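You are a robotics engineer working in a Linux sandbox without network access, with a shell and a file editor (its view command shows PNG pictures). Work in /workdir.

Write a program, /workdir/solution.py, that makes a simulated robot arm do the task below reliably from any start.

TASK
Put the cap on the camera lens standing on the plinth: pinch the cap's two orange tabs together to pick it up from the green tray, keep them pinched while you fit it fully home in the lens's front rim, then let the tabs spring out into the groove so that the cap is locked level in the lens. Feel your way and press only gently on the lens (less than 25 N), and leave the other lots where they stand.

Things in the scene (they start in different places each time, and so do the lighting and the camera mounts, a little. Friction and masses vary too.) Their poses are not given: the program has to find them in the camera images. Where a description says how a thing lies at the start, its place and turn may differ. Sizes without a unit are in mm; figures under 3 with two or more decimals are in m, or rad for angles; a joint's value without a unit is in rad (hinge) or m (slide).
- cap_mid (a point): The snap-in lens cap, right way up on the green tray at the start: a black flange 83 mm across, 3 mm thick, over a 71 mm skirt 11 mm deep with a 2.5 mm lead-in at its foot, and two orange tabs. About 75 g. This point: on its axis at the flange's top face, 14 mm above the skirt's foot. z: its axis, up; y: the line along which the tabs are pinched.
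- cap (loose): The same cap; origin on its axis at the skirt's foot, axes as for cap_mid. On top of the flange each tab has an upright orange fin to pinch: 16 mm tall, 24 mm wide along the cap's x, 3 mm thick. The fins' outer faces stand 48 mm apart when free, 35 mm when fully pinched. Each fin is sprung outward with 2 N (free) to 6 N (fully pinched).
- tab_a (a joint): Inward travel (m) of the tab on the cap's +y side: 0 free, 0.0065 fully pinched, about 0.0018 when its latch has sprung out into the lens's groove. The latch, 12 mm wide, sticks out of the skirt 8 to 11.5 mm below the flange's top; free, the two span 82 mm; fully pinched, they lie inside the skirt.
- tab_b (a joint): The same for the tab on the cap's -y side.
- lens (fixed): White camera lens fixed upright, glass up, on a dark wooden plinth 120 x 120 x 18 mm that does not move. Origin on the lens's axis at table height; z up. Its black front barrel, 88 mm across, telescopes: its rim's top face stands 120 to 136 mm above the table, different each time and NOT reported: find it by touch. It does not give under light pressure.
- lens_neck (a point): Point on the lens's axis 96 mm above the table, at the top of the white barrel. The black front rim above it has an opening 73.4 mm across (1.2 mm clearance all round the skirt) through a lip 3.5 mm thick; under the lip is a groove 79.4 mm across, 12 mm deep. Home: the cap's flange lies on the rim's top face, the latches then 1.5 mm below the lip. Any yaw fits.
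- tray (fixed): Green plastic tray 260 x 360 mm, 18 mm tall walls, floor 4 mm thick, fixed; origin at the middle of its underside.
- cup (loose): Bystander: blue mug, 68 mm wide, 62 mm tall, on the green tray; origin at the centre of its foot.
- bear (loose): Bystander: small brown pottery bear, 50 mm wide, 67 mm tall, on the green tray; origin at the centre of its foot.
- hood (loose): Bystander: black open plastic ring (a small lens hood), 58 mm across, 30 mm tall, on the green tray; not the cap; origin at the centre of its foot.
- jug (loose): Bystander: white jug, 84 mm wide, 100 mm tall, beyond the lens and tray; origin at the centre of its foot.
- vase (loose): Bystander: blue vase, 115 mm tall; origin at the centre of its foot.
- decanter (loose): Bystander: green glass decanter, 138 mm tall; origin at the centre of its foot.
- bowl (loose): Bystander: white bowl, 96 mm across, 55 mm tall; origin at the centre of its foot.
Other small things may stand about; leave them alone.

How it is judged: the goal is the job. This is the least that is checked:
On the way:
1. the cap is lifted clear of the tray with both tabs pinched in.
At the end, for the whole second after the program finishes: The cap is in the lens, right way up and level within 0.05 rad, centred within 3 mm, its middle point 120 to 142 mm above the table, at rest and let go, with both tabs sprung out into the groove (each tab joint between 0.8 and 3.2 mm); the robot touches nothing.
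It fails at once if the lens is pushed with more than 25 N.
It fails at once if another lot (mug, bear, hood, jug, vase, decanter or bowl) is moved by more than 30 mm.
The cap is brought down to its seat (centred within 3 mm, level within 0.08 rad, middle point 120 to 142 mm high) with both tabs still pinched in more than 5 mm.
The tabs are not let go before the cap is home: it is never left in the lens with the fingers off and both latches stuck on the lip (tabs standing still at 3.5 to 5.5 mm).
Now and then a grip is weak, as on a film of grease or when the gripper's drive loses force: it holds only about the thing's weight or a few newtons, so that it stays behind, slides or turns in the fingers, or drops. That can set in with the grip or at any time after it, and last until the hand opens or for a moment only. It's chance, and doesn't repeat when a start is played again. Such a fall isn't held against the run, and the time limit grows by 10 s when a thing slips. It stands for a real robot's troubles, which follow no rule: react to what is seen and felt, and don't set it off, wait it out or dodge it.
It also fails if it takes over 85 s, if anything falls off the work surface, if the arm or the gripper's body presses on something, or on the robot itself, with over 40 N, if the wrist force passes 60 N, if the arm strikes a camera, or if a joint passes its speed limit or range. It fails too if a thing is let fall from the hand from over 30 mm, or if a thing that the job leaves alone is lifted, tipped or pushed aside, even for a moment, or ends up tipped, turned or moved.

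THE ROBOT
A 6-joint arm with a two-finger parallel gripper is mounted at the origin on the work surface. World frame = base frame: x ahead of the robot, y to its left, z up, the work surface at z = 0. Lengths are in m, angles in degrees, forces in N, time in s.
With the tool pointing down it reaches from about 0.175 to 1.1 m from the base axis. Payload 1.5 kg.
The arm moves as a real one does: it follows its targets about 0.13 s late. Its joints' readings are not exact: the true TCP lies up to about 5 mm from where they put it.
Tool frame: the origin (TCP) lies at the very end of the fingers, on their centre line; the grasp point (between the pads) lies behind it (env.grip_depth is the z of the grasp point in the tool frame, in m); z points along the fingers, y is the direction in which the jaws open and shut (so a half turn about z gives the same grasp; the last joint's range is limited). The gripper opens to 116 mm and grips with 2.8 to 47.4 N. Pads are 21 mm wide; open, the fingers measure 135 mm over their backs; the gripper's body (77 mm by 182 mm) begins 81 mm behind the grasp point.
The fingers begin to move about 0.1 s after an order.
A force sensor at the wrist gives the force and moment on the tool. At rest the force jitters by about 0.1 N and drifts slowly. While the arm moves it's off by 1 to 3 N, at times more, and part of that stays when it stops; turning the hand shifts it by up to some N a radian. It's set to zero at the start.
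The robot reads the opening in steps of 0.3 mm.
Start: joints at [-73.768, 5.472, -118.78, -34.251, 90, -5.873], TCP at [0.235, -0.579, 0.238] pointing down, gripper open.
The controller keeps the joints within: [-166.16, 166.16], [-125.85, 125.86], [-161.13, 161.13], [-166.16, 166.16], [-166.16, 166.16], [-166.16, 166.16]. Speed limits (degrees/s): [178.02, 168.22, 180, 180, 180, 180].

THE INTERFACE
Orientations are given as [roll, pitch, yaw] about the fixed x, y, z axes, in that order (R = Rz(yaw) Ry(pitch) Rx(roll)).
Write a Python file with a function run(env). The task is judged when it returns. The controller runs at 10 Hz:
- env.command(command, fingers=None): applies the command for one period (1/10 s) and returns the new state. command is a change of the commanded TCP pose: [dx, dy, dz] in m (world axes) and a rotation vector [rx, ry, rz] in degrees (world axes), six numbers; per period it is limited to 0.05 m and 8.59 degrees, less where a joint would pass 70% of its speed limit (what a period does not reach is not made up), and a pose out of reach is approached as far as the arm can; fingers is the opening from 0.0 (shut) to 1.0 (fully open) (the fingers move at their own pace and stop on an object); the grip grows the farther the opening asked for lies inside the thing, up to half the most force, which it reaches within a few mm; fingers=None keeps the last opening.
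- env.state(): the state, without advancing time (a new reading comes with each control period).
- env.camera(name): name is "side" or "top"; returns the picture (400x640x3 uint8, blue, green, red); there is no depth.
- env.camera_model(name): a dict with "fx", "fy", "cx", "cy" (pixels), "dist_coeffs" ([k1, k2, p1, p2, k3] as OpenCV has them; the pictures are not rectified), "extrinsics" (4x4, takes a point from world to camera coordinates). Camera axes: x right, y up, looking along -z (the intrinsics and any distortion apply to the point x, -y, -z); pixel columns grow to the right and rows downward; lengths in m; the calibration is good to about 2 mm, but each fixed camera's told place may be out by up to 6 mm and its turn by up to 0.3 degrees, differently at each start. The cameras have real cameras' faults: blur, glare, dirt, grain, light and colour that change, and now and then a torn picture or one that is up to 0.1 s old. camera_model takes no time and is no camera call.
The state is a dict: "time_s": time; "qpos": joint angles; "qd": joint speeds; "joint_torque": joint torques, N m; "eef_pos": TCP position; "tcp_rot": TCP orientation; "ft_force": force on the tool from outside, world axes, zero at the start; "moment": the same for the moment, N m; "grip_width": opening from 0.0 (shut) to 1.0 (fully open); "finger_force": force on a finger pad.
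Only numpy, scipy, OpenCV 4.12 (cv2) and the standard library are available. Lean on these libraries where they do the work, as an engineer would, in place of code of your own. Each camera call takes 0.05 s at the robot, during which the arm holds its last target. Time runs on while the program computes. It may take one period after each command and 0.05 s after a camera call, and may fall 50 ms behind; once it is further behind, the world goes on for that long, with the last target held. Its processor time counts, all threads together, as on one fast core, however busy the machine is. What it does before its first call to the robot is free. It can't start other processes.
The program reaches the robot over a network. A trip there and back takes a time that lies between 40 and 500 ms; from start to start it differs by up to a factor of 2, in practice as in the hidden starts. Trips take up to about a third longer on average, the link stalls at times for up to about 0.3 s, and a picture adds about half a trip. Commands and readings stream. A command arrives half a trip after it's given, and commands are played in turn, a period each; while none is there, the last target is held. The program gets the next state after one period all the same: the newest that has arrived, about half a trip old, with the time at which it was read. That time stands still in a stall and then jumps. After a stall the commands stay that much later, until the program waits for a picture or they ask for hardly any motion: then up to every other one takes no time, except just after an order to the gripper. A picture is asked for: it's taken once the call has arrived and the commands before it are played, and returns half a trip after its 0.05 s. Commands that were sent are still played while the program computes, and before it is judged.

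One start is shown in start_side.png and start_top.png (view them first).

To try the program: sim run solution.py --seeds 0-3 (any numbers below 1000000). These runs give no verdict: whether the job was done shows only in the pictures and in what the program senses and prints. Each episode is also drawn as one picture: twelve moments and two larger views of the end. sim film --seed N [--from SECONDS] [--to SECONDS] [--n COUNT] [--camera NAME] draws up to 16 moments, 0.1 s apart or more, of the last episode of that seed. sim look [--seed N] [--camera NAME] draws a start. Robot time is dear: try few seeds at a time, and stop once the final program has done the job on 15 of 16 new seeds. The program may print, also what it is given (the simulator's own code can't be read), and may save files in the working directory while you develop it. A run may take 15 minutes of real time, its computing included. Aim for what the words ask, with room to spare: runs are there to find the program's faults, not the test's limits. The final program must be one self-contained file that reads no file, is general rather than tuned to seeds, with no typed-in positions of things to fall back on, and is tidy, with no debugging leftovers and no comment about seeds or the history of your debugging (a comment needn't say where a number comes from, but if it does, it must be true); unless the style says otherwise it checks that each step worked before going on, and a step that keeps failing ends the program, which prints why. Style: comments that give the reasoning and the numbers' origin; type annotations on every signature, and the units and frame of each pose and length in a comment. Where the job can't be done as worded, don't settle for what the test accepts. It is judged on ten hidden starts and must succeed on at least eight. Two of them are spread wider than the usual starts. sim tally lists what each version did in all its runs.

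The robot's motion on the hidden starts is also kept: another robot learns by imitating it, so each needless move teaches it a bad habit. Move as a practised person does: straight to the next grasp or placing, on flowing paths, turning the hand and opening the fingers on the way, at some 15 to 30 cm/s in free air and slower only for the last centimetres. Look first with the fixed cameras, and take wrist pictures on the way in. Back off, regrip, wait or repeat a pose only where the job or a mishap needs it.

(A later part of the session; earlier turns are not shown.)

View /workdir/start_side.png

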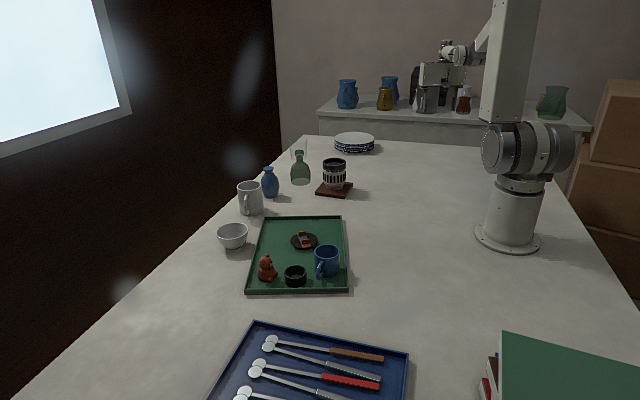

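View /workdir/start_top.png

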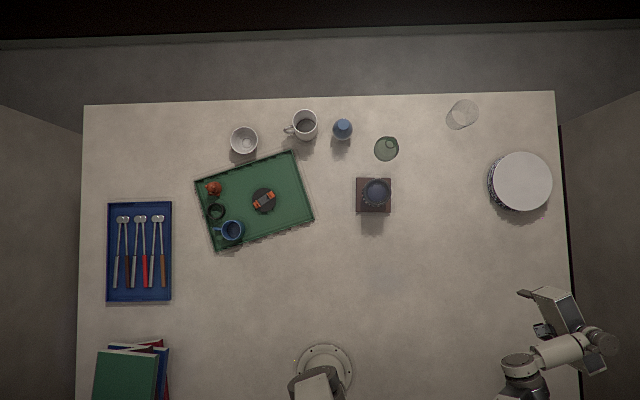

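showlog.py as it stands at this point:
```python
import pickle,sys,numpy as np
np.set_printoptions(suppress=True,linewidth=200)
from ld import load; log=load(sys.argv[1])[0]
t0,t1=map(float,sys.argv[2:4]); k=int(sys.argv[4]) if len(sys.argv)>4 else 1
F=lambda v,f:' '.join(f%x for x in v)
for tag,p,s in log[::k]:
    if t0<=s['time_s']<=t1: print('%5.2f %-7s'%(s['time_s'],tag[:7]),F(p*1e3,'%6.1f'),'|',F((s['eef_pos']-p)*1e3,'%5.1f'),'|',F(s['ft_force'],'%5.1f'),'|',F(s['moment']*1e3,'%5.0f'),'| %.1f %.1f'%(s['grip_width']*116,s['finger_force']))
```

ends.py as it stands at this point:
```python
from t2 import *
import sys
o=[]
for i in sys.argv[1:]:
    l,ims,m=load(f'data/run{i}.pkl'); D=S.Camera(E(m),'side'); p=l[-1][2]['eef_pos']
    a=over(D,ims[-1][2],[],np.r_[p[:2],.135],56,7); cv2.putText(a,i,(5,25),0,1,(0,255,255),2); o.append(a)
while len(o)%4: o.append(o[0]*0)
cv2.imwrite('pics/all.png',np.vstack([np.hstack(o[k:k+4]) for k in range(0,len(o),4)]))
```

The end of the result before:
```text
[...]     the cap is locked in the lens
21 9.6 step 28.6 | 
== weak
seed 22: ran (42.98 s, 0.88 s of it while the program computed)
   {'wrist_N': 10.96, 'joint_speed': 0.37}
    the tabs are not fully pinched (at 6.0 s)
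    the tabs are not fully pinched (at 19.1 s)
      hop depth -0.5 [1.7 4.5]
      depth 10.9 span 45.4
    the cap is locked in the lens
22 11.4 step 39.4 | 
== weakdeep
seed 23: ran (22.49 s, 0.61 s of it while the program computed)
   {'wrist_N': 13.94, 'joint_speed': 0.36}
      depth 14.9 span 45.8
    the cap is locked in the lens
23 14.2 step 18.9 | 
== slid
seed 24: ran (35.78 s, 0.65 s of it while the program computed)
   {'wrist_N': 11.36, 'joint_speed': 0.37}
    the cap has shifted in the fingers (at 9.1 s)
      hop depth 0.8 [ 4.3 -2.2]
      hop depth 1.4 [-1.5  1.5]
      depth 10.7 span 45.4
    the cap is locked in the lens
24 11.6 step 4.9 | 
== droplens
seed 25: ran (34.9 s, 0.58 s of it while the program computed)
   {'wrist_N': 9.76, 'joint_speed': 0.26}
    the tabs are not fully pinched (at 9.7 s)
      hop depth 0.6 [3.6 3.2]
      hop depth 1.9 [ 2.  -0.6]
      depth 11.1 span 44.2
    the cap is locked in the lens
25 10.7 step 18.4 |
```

```bash
cd /workdir; python3 showlog.py data/run21.pkl 14.5 19; echo; python3 showlog.py data/run22.pkl 5.5 21 2;  sim film --seed 21 --from 7.5 --to 27 --n 16 --camera side; python3 ends.py 20 21 22 23 24 25
```

View /workdir/pics/part_2_21.png

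View /workdir/pics/all.png

```text
14.53 step     478.4  -90.1  180.5 | -61.3  46.3   0.7 |  -0.4   1.2   0.7 |     5   -16     6 | 76.0 0.0
14.62 step     499.1 -107.2  178.0 | -63.1  47.9   0.9 |  -0.2  -0.0   0.2 |    19   -19     6 | 76.0 0.0
14.73 step     519.7 -124.3  175.3 | -61.4  46.6   0.8 |  -0.3  -0.5  -0.2 |     6   -24    -2 | 76.0 0.0
14.82 step     539.7 -140.9  168.4 | -62.5  47.5   5.5 |  -1.1   0.3  -0.1 |     2   -20    10 | 76.0 0.0
14.93 step     557.1 -155.3  154.0 | -59.2  44.9  17.3 |  -0.8   0.8   0.6 |     3   -28     2 | 76.0 0.0
15.03 step     568.8 -165.0  132.0 | -50.0  37.6  35.7 |   0.2  -0.4   1.2 |     8   -22    -2 | 76.0 0.0
15.13 step     574.1 -169.4  106.0 | -33.8  24.5  52.6 |  -0.1   0.1   1.0 |   -17   -49    18 | 76.0 0.0
15.22 step     574.9 -170.0   81.0 | -20.5  13.6  63.9 |  -0.1   0.0   1.0 |    -4   -39    -5 | 76.0 0.0
15.32 step     574.9 -170.0   61.5 | -10.2   5.1  61.7 |   0.7   0.4  -0.0 |   -24   -54    -8 | 76.0 0.0
15.43 step     574.9 -170.0   47.6 |  -6.2   1.4  49.7 |   0.3  -1.3  -0.9 |    10    -6     3 | 76.0 0.0
15.53 step     574.9 -170.0   39.3 |  -4.1   0.1  33.4 |   0.1   0.1  -0.6 |    10   -20     1 | 76.0 0.0
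15.63 step     574.9 -170.0   36.5 |  -3.1  -0.3  18.7 |   0.3   0.3   0.0 |    23   -14     5 | 76.0 0.0
15.73 step     574.9 -170.0   36.1 |  -2.8  -0.5   6.9 |   0.8   0.5  -0.0 |    12   -27    -7 | 76.0 0.0
15.83 step     574.9 -170.0   35.7 |  -2.3  -0.7   1.4 |   0.1   0.1   0.1 |    19   -10     2 | 76.0 0.0
15.93 step     574.9 -170.0   35.3 |  -1.6  -1.0   0.8 |  -0.2   0.3  -0.1 |    15   -20     3 | 76.0 0.0
16.03 step     574.9 -170.0   34.9 |  -0.9  -1.3   1.8 |  -0.1   0.0   0.2 |     9    -9   -13 | 76.0 0.0
16.12 step     574.9 -170.0   34.5 |  -0.6  -1.4   2.4 |   0.1   0.2  -0.1 |    13    -4     6 | 76.0 0.0
16.23 step     574.9 -170.0   34.1 |  -0.4  -1.5   2.5 |   0.2   0.2   0.0 |    18   -11    -1 | 76.0 0.0
16.33 step     574.9 -170.0   33.7 |  -0.6  -1.4   2.0 |   0.1   0.1  -0.3 |    14    -7     4 | 76.0 0.0
16.43 step     574.9 -170.0   33.3 |  -0.7  -1.3   1.8 |  -0.2   0.1  -0.2 |    22   -10     2 | 76.0 0.0
16.53 step     574.9 -170.0   32.9 |  -0.8  -1.3   1.6 |  -0.1   0.2  -0.0 |    10   -11    -6 | 76.0 0.0
16.62 step     574.9 -170.0   32.5 |  -0.8  -1.3   1.5 |  -0.3   0.3   0.5 |    11   -18     3 | 76.0 0.0
16.73 step     574.9 -170.0   32.1 |  -0.9  -1.3   1.5 |  -0.4   0.1   0.4 |    21    -1    -4 | 76.0 0.0
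16.83 step     574.9 -170.0   31.7 |  -0.9  -1.3   1.5 |  -0.3   0.0   0.2 |    22    -5     1 | 76.0 0.0
16.93 step     574.9 -170.0   31.3 |  -0.8  -1.0   1.5 |  -0.2  -0.3   0.1 |    12    -7    14 | 76.0 0.0
17.03 step     574.9 -170.0   30.9 |  -0.7  -0.5   1.4 |   0.0   0.2   0.2 |    17   -10     6 | 76.0 0.0
17.13 step     574.9 -170.0   30.5 |  -0.6  -0.3   1.5 |  -0.4  -0.0   1.3 |   -61    47    -7 | 76.0 0.5
17.23 step     574.9 -170.0   30.1 |  -0.4  -0.4   1.7 |  -0.7   0.3   2.8 |  -101   119   -16 | 76.0 1.2
17.33 step     574.9 -170.0   35.3 |  -0.3  -0.4  -3.7 |  -1.0   0.0   4.5 |  -125   222   -29 | 76.0 2.1
17.43 step     574.9 -170.0   35.3 |  -0.2  -0.5  -4.0 |  -1.5   0.4   5.9 |  -133   330   -49 | 76.0 2.9
17.52 step     574.9 -170.0   35.3 |   0.2  -0.4  -3.8 |  -1.2   0.6   3.8 |   -44   248   -52 | 76.0 2.0
17.62 step     574.9 -170.0   35.3 |  -0.2  -0.1  -2.9 |  -0.1   0.2   0.2 |     8     1    -6 | 76.0 0.0
17.73 step     574.9 -170.0   35.3 |  -0.3  -0.1  -1.6 |  -0.1   0.2   0.2 |    11    -9     1 | 76.0 0.0
17.83 step     574.9 -170.0   35.3 |  -0.1  -0.2  -0.5 |  -0.3   0.2  -0.0 |    11   -20    -4 | 76.0 0.0
17.93 step     574.9 -170.0   35.3 |  -0.0  -0.2  -0.0 |  -0.3  -0.0  -0.1 |     9   -14     5 | 76.0 0.0
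18.03 step     574.9 -170.0   35.3 |   0.0  -0.2   0.3 |  -0.0   0.1   0.1 |    14   -15     3 | 73.2 0.0
18.13 step     574.9 -170.0   35.3 |   0.0  -0.3   0.5 |  -0.1   0.0  -0.2 |     7   -11    -0 | 61.7 0.0
18.23 step     574.9 -170.0   35.3 |   0.0  -0.3   0.6 |  -0.2  -0.1  -0.1 |   -11     0    -2 | 48.8 0.1
18.32 step     574.9 -170.0   35.3 |   0.0  -0.3   0.7 |  -0.2  -0.0  -0.1 |    17   -12     0 | 36.9 0.0
18.43 step     574.9 -170.0   35.3 |   0.0  -0.3   0.7 |  -0.2  -0.1  -0.1 |    15   -15    -5 | 26.0 0.0
18.53 step     574.9 -170.0   35.3 |   0.1  -0.3   0.7 |   0.0  -0.0  -0.2 |    26    -5    10 | 24.1 0.0
18.62 step     574.9 -170.0   35.3 |   0.1  -0.3   0.7 |  -0.4  -0.0   0.0 |    28   -11    10 | 24.1 0.0
18.73 step     574.9 -170.0   38.2 |   0.1  -0.3  -2.3 |  -0.1   0.0  -0.1 |    16    -7     8 | 24.1 0.0
18.82 step     574.9 -170.0   47.2 |   0.1  -0.3 -11.2 |  -0.0  -0.3  -0.1 |    13   -15     3 | 24.1 0.0
18.93 step     574.9 -170.0   62.1 |  -0.3  -0.1 -25.5 |  -0.1  -0.2  -0.4 |    14   -12     7 | 24.1 0.0

 5.68 step     538.1 -286.5   24.0 |  -0.6  -0.1  -1.4 |   0.0  -0.1   1.4 |   -48   -51    -6 | 42.2 3.6
 5.87 step     538.1 -286.5   24.0 |  -0.6  -0.1  -0.9 |   0.0  -0.2   0.5 |     3    -5    -0 | 53.5 0.0
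 6.07 step     538.1 -286.5   24.0 |  -0.5  -0.2   0.2 |  -0.1   0.2   0.3 |     5    -3    -0 | 54.1 0.0
 6.28 step     538.1 -286.5   24.0 |  -0.4  -0.2   0.4 |  -0.3   0.3   1.0 |    49    49    -8 | 34.7 8.0
 6.48 step     538.1 -286.5   24.0 |   0.1  -0.5   0.8 |  -0.1   0.3  -1.1 |     7   -11     5 | 33.8 23.7
 6.67 step     538.1 -286.5   35.5 |   0.1  -0.5 -10.7 |   0.1  -0.0   0.3 |     7    -8     1 | 53.5 0.0
 6.88 step     538.1 -286.5   70.1 |   0.1  -0.5 -45.3 |   0.1   0.1  -0.1 |     7    -4    -1 | 74.8 0.0
 7.08 step     538.1 -286.5  123.5 |  -0.1  -0.4 -96.8 |  -0.1  -0.0  -0.6 |    -3    11     8 | 76.0 0.0
 7.27 step     530.7 -282.5  177.0 |   7.6  -4.5 -131.8 |   0.2  -0.2  -0.5 |    -5    -5     2 | 76.0 0.0
 7.47 step     489.2 -260.4  200.4 |  48.1 -26.0 -112.2 |   0.1  -0.4  -0.5 |     9    11    -6 | 76.0 0.0
 7.67 step     440.7 -234.6  200.5 |  96.7 -51.9 -56.8 |  -0.2  -0.1  -0.1 |    -7   -22     0 | 76.0 0.0
 7.88 step     392.3 -208.8  200.5 | 131.7 -71.3  -3.8 |   0.8  -0.7   2.0 |   -43   -78    -9 | 76.0 0.0
 8.07 step     343.9 -183.0  200.5 | 134.7 -72.9   9.3 |  -0.9   0.2   0.8 |     5    16    -6 | 76.0 0.0
 8.28 step     296.7 -157.9  200.5 | 131.9 -71.5   7.6 |   0.2   0.3   0.6 |    12     5     6 | 76.0 0.0
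 8.48 step     266.2 -141.7  200.5 | 111.7 -60.8   7.6 |   0.1  -0.4   0.0 |    11    -4   -14 | 76.0 0.0
 8.68 step     256.0 -136.3  200.5 |  74.9 -41.2   7.5 |   0.3   1.7   0.2 |    10     9     3 | 76.0 0.0
 8.88 step     256.0 -136.3  200.5 |  32.2 -18.4   7.7 |   0.1   0.1   0.8 |    27    50     5 | 76.0 0.0
 9.75 step     266.1 -141.9  199.2 |  -9.8   5.0   2.5 |  -0.3  -0.3   0.3 |    -8    -4    -0 | 76.0 0.0
 9.94 step     296.6 -158.7  195.4 | -40.7  22.2   4.4 |  -0.2   0.1   0.2 |    11    10    -9 | 76.0 0.0
10.14 step     343.5 -184.5  189.5 | -77.4  41.1   3.7 |   0.2   0.5   0.1 |    19    29     0 | 76.0 0.0
10.35 step     391.5 -211.0  183.4 | -92.4  48.8   6.2 |  -1.3  -0.5  -0.1 |     8    24    -2 | 76.0 0.0
10.55 step     439.5 -237.5  177.4 | -94.8  49.8   5.3 |  -0.6   0.0  -0.3 |    -8   -13    -2 | 76.0 0.0
10.75 step     487.2 -263.7  168.7 | -94.9  49.4   7.6 |  -0.7  -0.1   0.3 |    -0    -4    -5 | 76.0 0.0
10.95 step     524.1 -284.1  135.2 | -84.1  42.8  35.0 |  -0.4  -0.0  -0.4 |    -2    -2     1 | 76.0 0.0
11.14 step     533.8 -289.4   83.2 | -48.2  22.5  76.8 |   1.1   0.5   0.5 |    -9   -23   -12 | 76.0 0.0
11.34 step     533.8 -289.4   48.2 | -14.2   3.2  76.3 |  -0.1  -0.4   1.0 |   -30   -58    -5 | 76.0 0.0
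11.54 step     533.8 -289.4   36.5 |  -6.6  -0.9  37.4 |   0.5  -0.3  -1.6 |   -18   -22    -9 | 76.0 0.0
11.74 step     533.8 -289.4   35.7 |  -5.4  -1.7   7.1 |   0.1  -0.1  -0.5 |   -21     2    -7 | 76.0 0.0
11.94 step     533.8 -289.4   34.9 |  -3.0  -0.6   0.6 |  -0.5  -0.3   0.1 |    -5   -10    -6 | 76.0 0.0
12.15 step     533.8 -289.4   34.1 |  -1.2   0.2   2.2 |   0.0  -0.3   0.0 |     5     5    -5 | 76.0 0.0
12.35 step     533.8 -289.4   33.3 |  -1.2   0.5   1.7 |  -0.6  -0.0  -0.1 |     5    14    -4 | 76.0 0.0
12.55 step     533.8 -289.4   32.5 |  -0.1  -0.3   2.2 |  -0.3  -0.2   0.2 |    -3     1   -18 | 76.0 0.0
12.75 step     533.8 -289.4   31.7 |   0.1  -0.3   2.2 |  -0.1  -0.4   0.0 |     2    -0    -1 | 76.0 0.0
12.95 step     533.8 -289.4   30.9 |   0.1  -0.4   2.3 |  -0.4  -0.1   0.2 |    -6     1     1 | 76.0 0.0
13.15 step     533.8 -289.4   30.1 |   0.2  -0.4   2.3 |  -0.1  -0.1   0.2 |     9     5     4 | 76.0 0.0
13.35 step     533.8 -289.4   29.3 |   0.2  -0.4   2.3 |  -0.5   0.1   0.2 |    -4    11     6 | 76.0 0.0
13.55 step     533.8 -289.4   28.5 |   0.2  -0.4   2.3 |  -0.4  -0.0   0.3 |     3     1    -6 | 76.0 0.0
13.74 step     533.8 -289.4   27.7 |   0.2  -0.4   2.3 |  -0.2   0.1   0.3 |    11     6    -5 | 76.0 0.0
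13.95 step     533.8 -289.4   26.9 |   0.2  -0.4   2.3 |  -0.3   0.1   0.5 |     8    -2     0 | 76.0 0.0
14.14 step     533.8 -289.4   26.1 |   0.2  -0.4   2.3 |  -0.2   0.1   0.4 |     6     5    -5 | 76.0 0.0
14.35 step     533.8 -289.4   25.3 |   0.2  -0.4   2.3 |  -0.3  -0.3   0.2 |    -9    -7     2 | 76.0 0.0
14.54 step     533.8 -289.4   24.5 |   0.2  -0.4   2.3 |  -0.2  -0.2   0.3 |     9    -9    -9 | 76.0 0.0
14.74 step     533.8 -289.4   23.7 |   0.2  -0.4   2.3 |  -0.2  -0.3   0.0 |     5    -2   -10 | 62.9 0.0
14.95 step     533.8 -289.4   22.9 |   0.3  -0.5   2.4 |  -0.1  -0.1   0.3 |    30   -70   -13 | 54.1 0.2
15.15 step     533.8 -289.4   22.1 |   0.2  -0.4   2.3 |   0.1  -0.1   0.4 |    41   -87    -9 | 54.1 0.2
15.35 step     533.8 -289.4   21.3 |   0.2  -0.4   2.3 |  -0.0   0.1   0.6 |    30   -85     1 | 54.1 0.2
15.55 step     533.8 -289.4   20.5 |   0.1  -0.4   2.2 |  -0.0   0.0   0.8 |    35   -86    -7 | 54.1 0.2
15.75 step     533.8 -289.4   19.7 |   0.1  -0.3   2.2 |  -0.1   0.1   0.6 |    29   -73   -11 | 54.1 0.2
15.95 step     533.8 -289.4   18.9 |   0.0  -0.3   2.2 |  -0.1  -0.3   0.5 |    29   -83    -3 | 54.1 0.2
16.16 step     533.8 -289.4   24.5 |   0.8  -0.8  -3.5 |  -1.6   0.5   4.8 |   208   132    20 | 54.1 2.4
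16.35 step     533.8 -289.4   24.5 |   1.4  -1.3  -3.6 |  -2.0   0.9   8.6 |   336   185    41 | 54.1 4.2
16.54 step     533.8 -289.4   24.5 |   0.8  -0.9  -2.6 |   0.1   0.2  -0.2 |     9   -34     1 | 54.1 0.1
16.75 step     533.8 -289.4   24.5 |   1.1  -1.0   0.2 |  -0.4   0.0   0.4 |     1     4    -5 | 54.1 0.0
16.95 step     533.8 -289.4   24.5 |   1.2  -1.1   1.2 |  -0.2   0.0  -0.1 |    -3    -8     3 | 54.1 0.0
17.15 step     533.8 -289.4   24.5 |   1.2  -1.2   1.5 |  -0.3  -0.4  -0.1 |   -43    16    -2 | 39.7 4.5
17.35 step     533.8 -289.4   24.5 |   1.3  -1.2   1.7 |  -0.1  -0.2   0.2 |    -7    13    -5 | 33.8 23.7
17.54 step     533.8 -289.4   36.2 |   1.3  -1.2 -10.0 |  -0.3  -0.4   0.2 |    -9    14    -5 | 33.8 23.7
17.74 step     533.8 -289.4   71.3 |   0.4  -0.5 -45.1 |   0.2  -0.6  -0.9 |   -12   -16    -5 | 33.8 23.7
17.95 step     533.8 -286.4  125.0 |  -1.1  -2.6 -85.0 |  -0.8  -0.5  -1.1 |   -11    -2     5 | 33.8 23.7
18.15 step     534.0 -254.5  167.9 |  -2.7 -33.5 -90.6 |  -1.0  -0.4  -1.2 |    -3    -6   -11 | 33.8 23.7
18.36 step     534.2 -200.6  177.2 |  -5.4 -79.6 -46.8 |   0.4  -0.4  -1.8 |   -86     5    -2 | 33.8 23.7
18.55 step     534.4 -145.3  177.2 |   0.7 -104.5  -4.1 |   1.0  -0.8   1.2 |   -62   -37   -18 | 33.8 23.7
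18.75 step     534.6  -90.0  177.2 |   0.5 -105.4   3.6 |   0.3   0.1  -0.5 |     3     9   -16 | 33.8 23.7
18.95 step     534.8  -34.7  177.2 |  -0.4 -104.7   2.2 |  -0.8  -0.2  -0.8 |    -5    -3    -2 | 41.3 3.9
19.15 step     534.9   -9.8  177.2 |  -0.4 -74.3   2.1 |   0.1  -0.8  -0.7 |   -10     0   -11 | 41.9 3.7
19.35 step     534.9  -31.8  177.2 |  -0.2   2.9   2.0 |   0.2   0.4  -0.8 |    97    -9   -14 | 41.9 3.7
19.55 step     534.9  -75.9  177.2 |  -0.5  64.4   2.0 |  -0.0   1.0  -0.9 |   106   -21   -28 | 41.9 3.7
19.75 step     535.0 -129.5  177.2 |  -1.7  92.9   1.6 |  -0.6   0.8  -0.5 |    55    -1    -4 | 41.9 3.7
19.95 step     535.0 -183.1  177.2 |  -5.1 101.0  -1.8 |  -0.3   0.4  -1.5 |    23    -4     1 | 41.9 3.7
20.15 step     535.1 -236.8  177.2 |  -4.5 101.1  -1.2 |   0.0  -0.2  -0.8 |    -1    -3     4 | 41.9 3.7
20.35 step     535.1 -283.7  157.4 |  -4.0  94.5  18.9 |   0.6   0.3  -0.8 |     1   -10     2 | 41.9 3.7
20.55 step     535.1 -290.6  105.0 |  -3.3  47.9  70.9 |   0.2   0.2   0.1 |   -29   -21     6 | 41.9 3.7
20.75 step     535.1 -290.6   60.9 |  -2.6   6.3  90.9 |  -0.8  -0.4   0.2 |  -113   -18     3 | 41.9 3.7
20.94 step     535.1 -290.6   38.9 |   0.7  -3.0  66.4 |  -0.6  -0.0  -0.5 |     6   -41    -9 | 41.9 3.7
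picture: /workdir/pics/part_2_21.png
```

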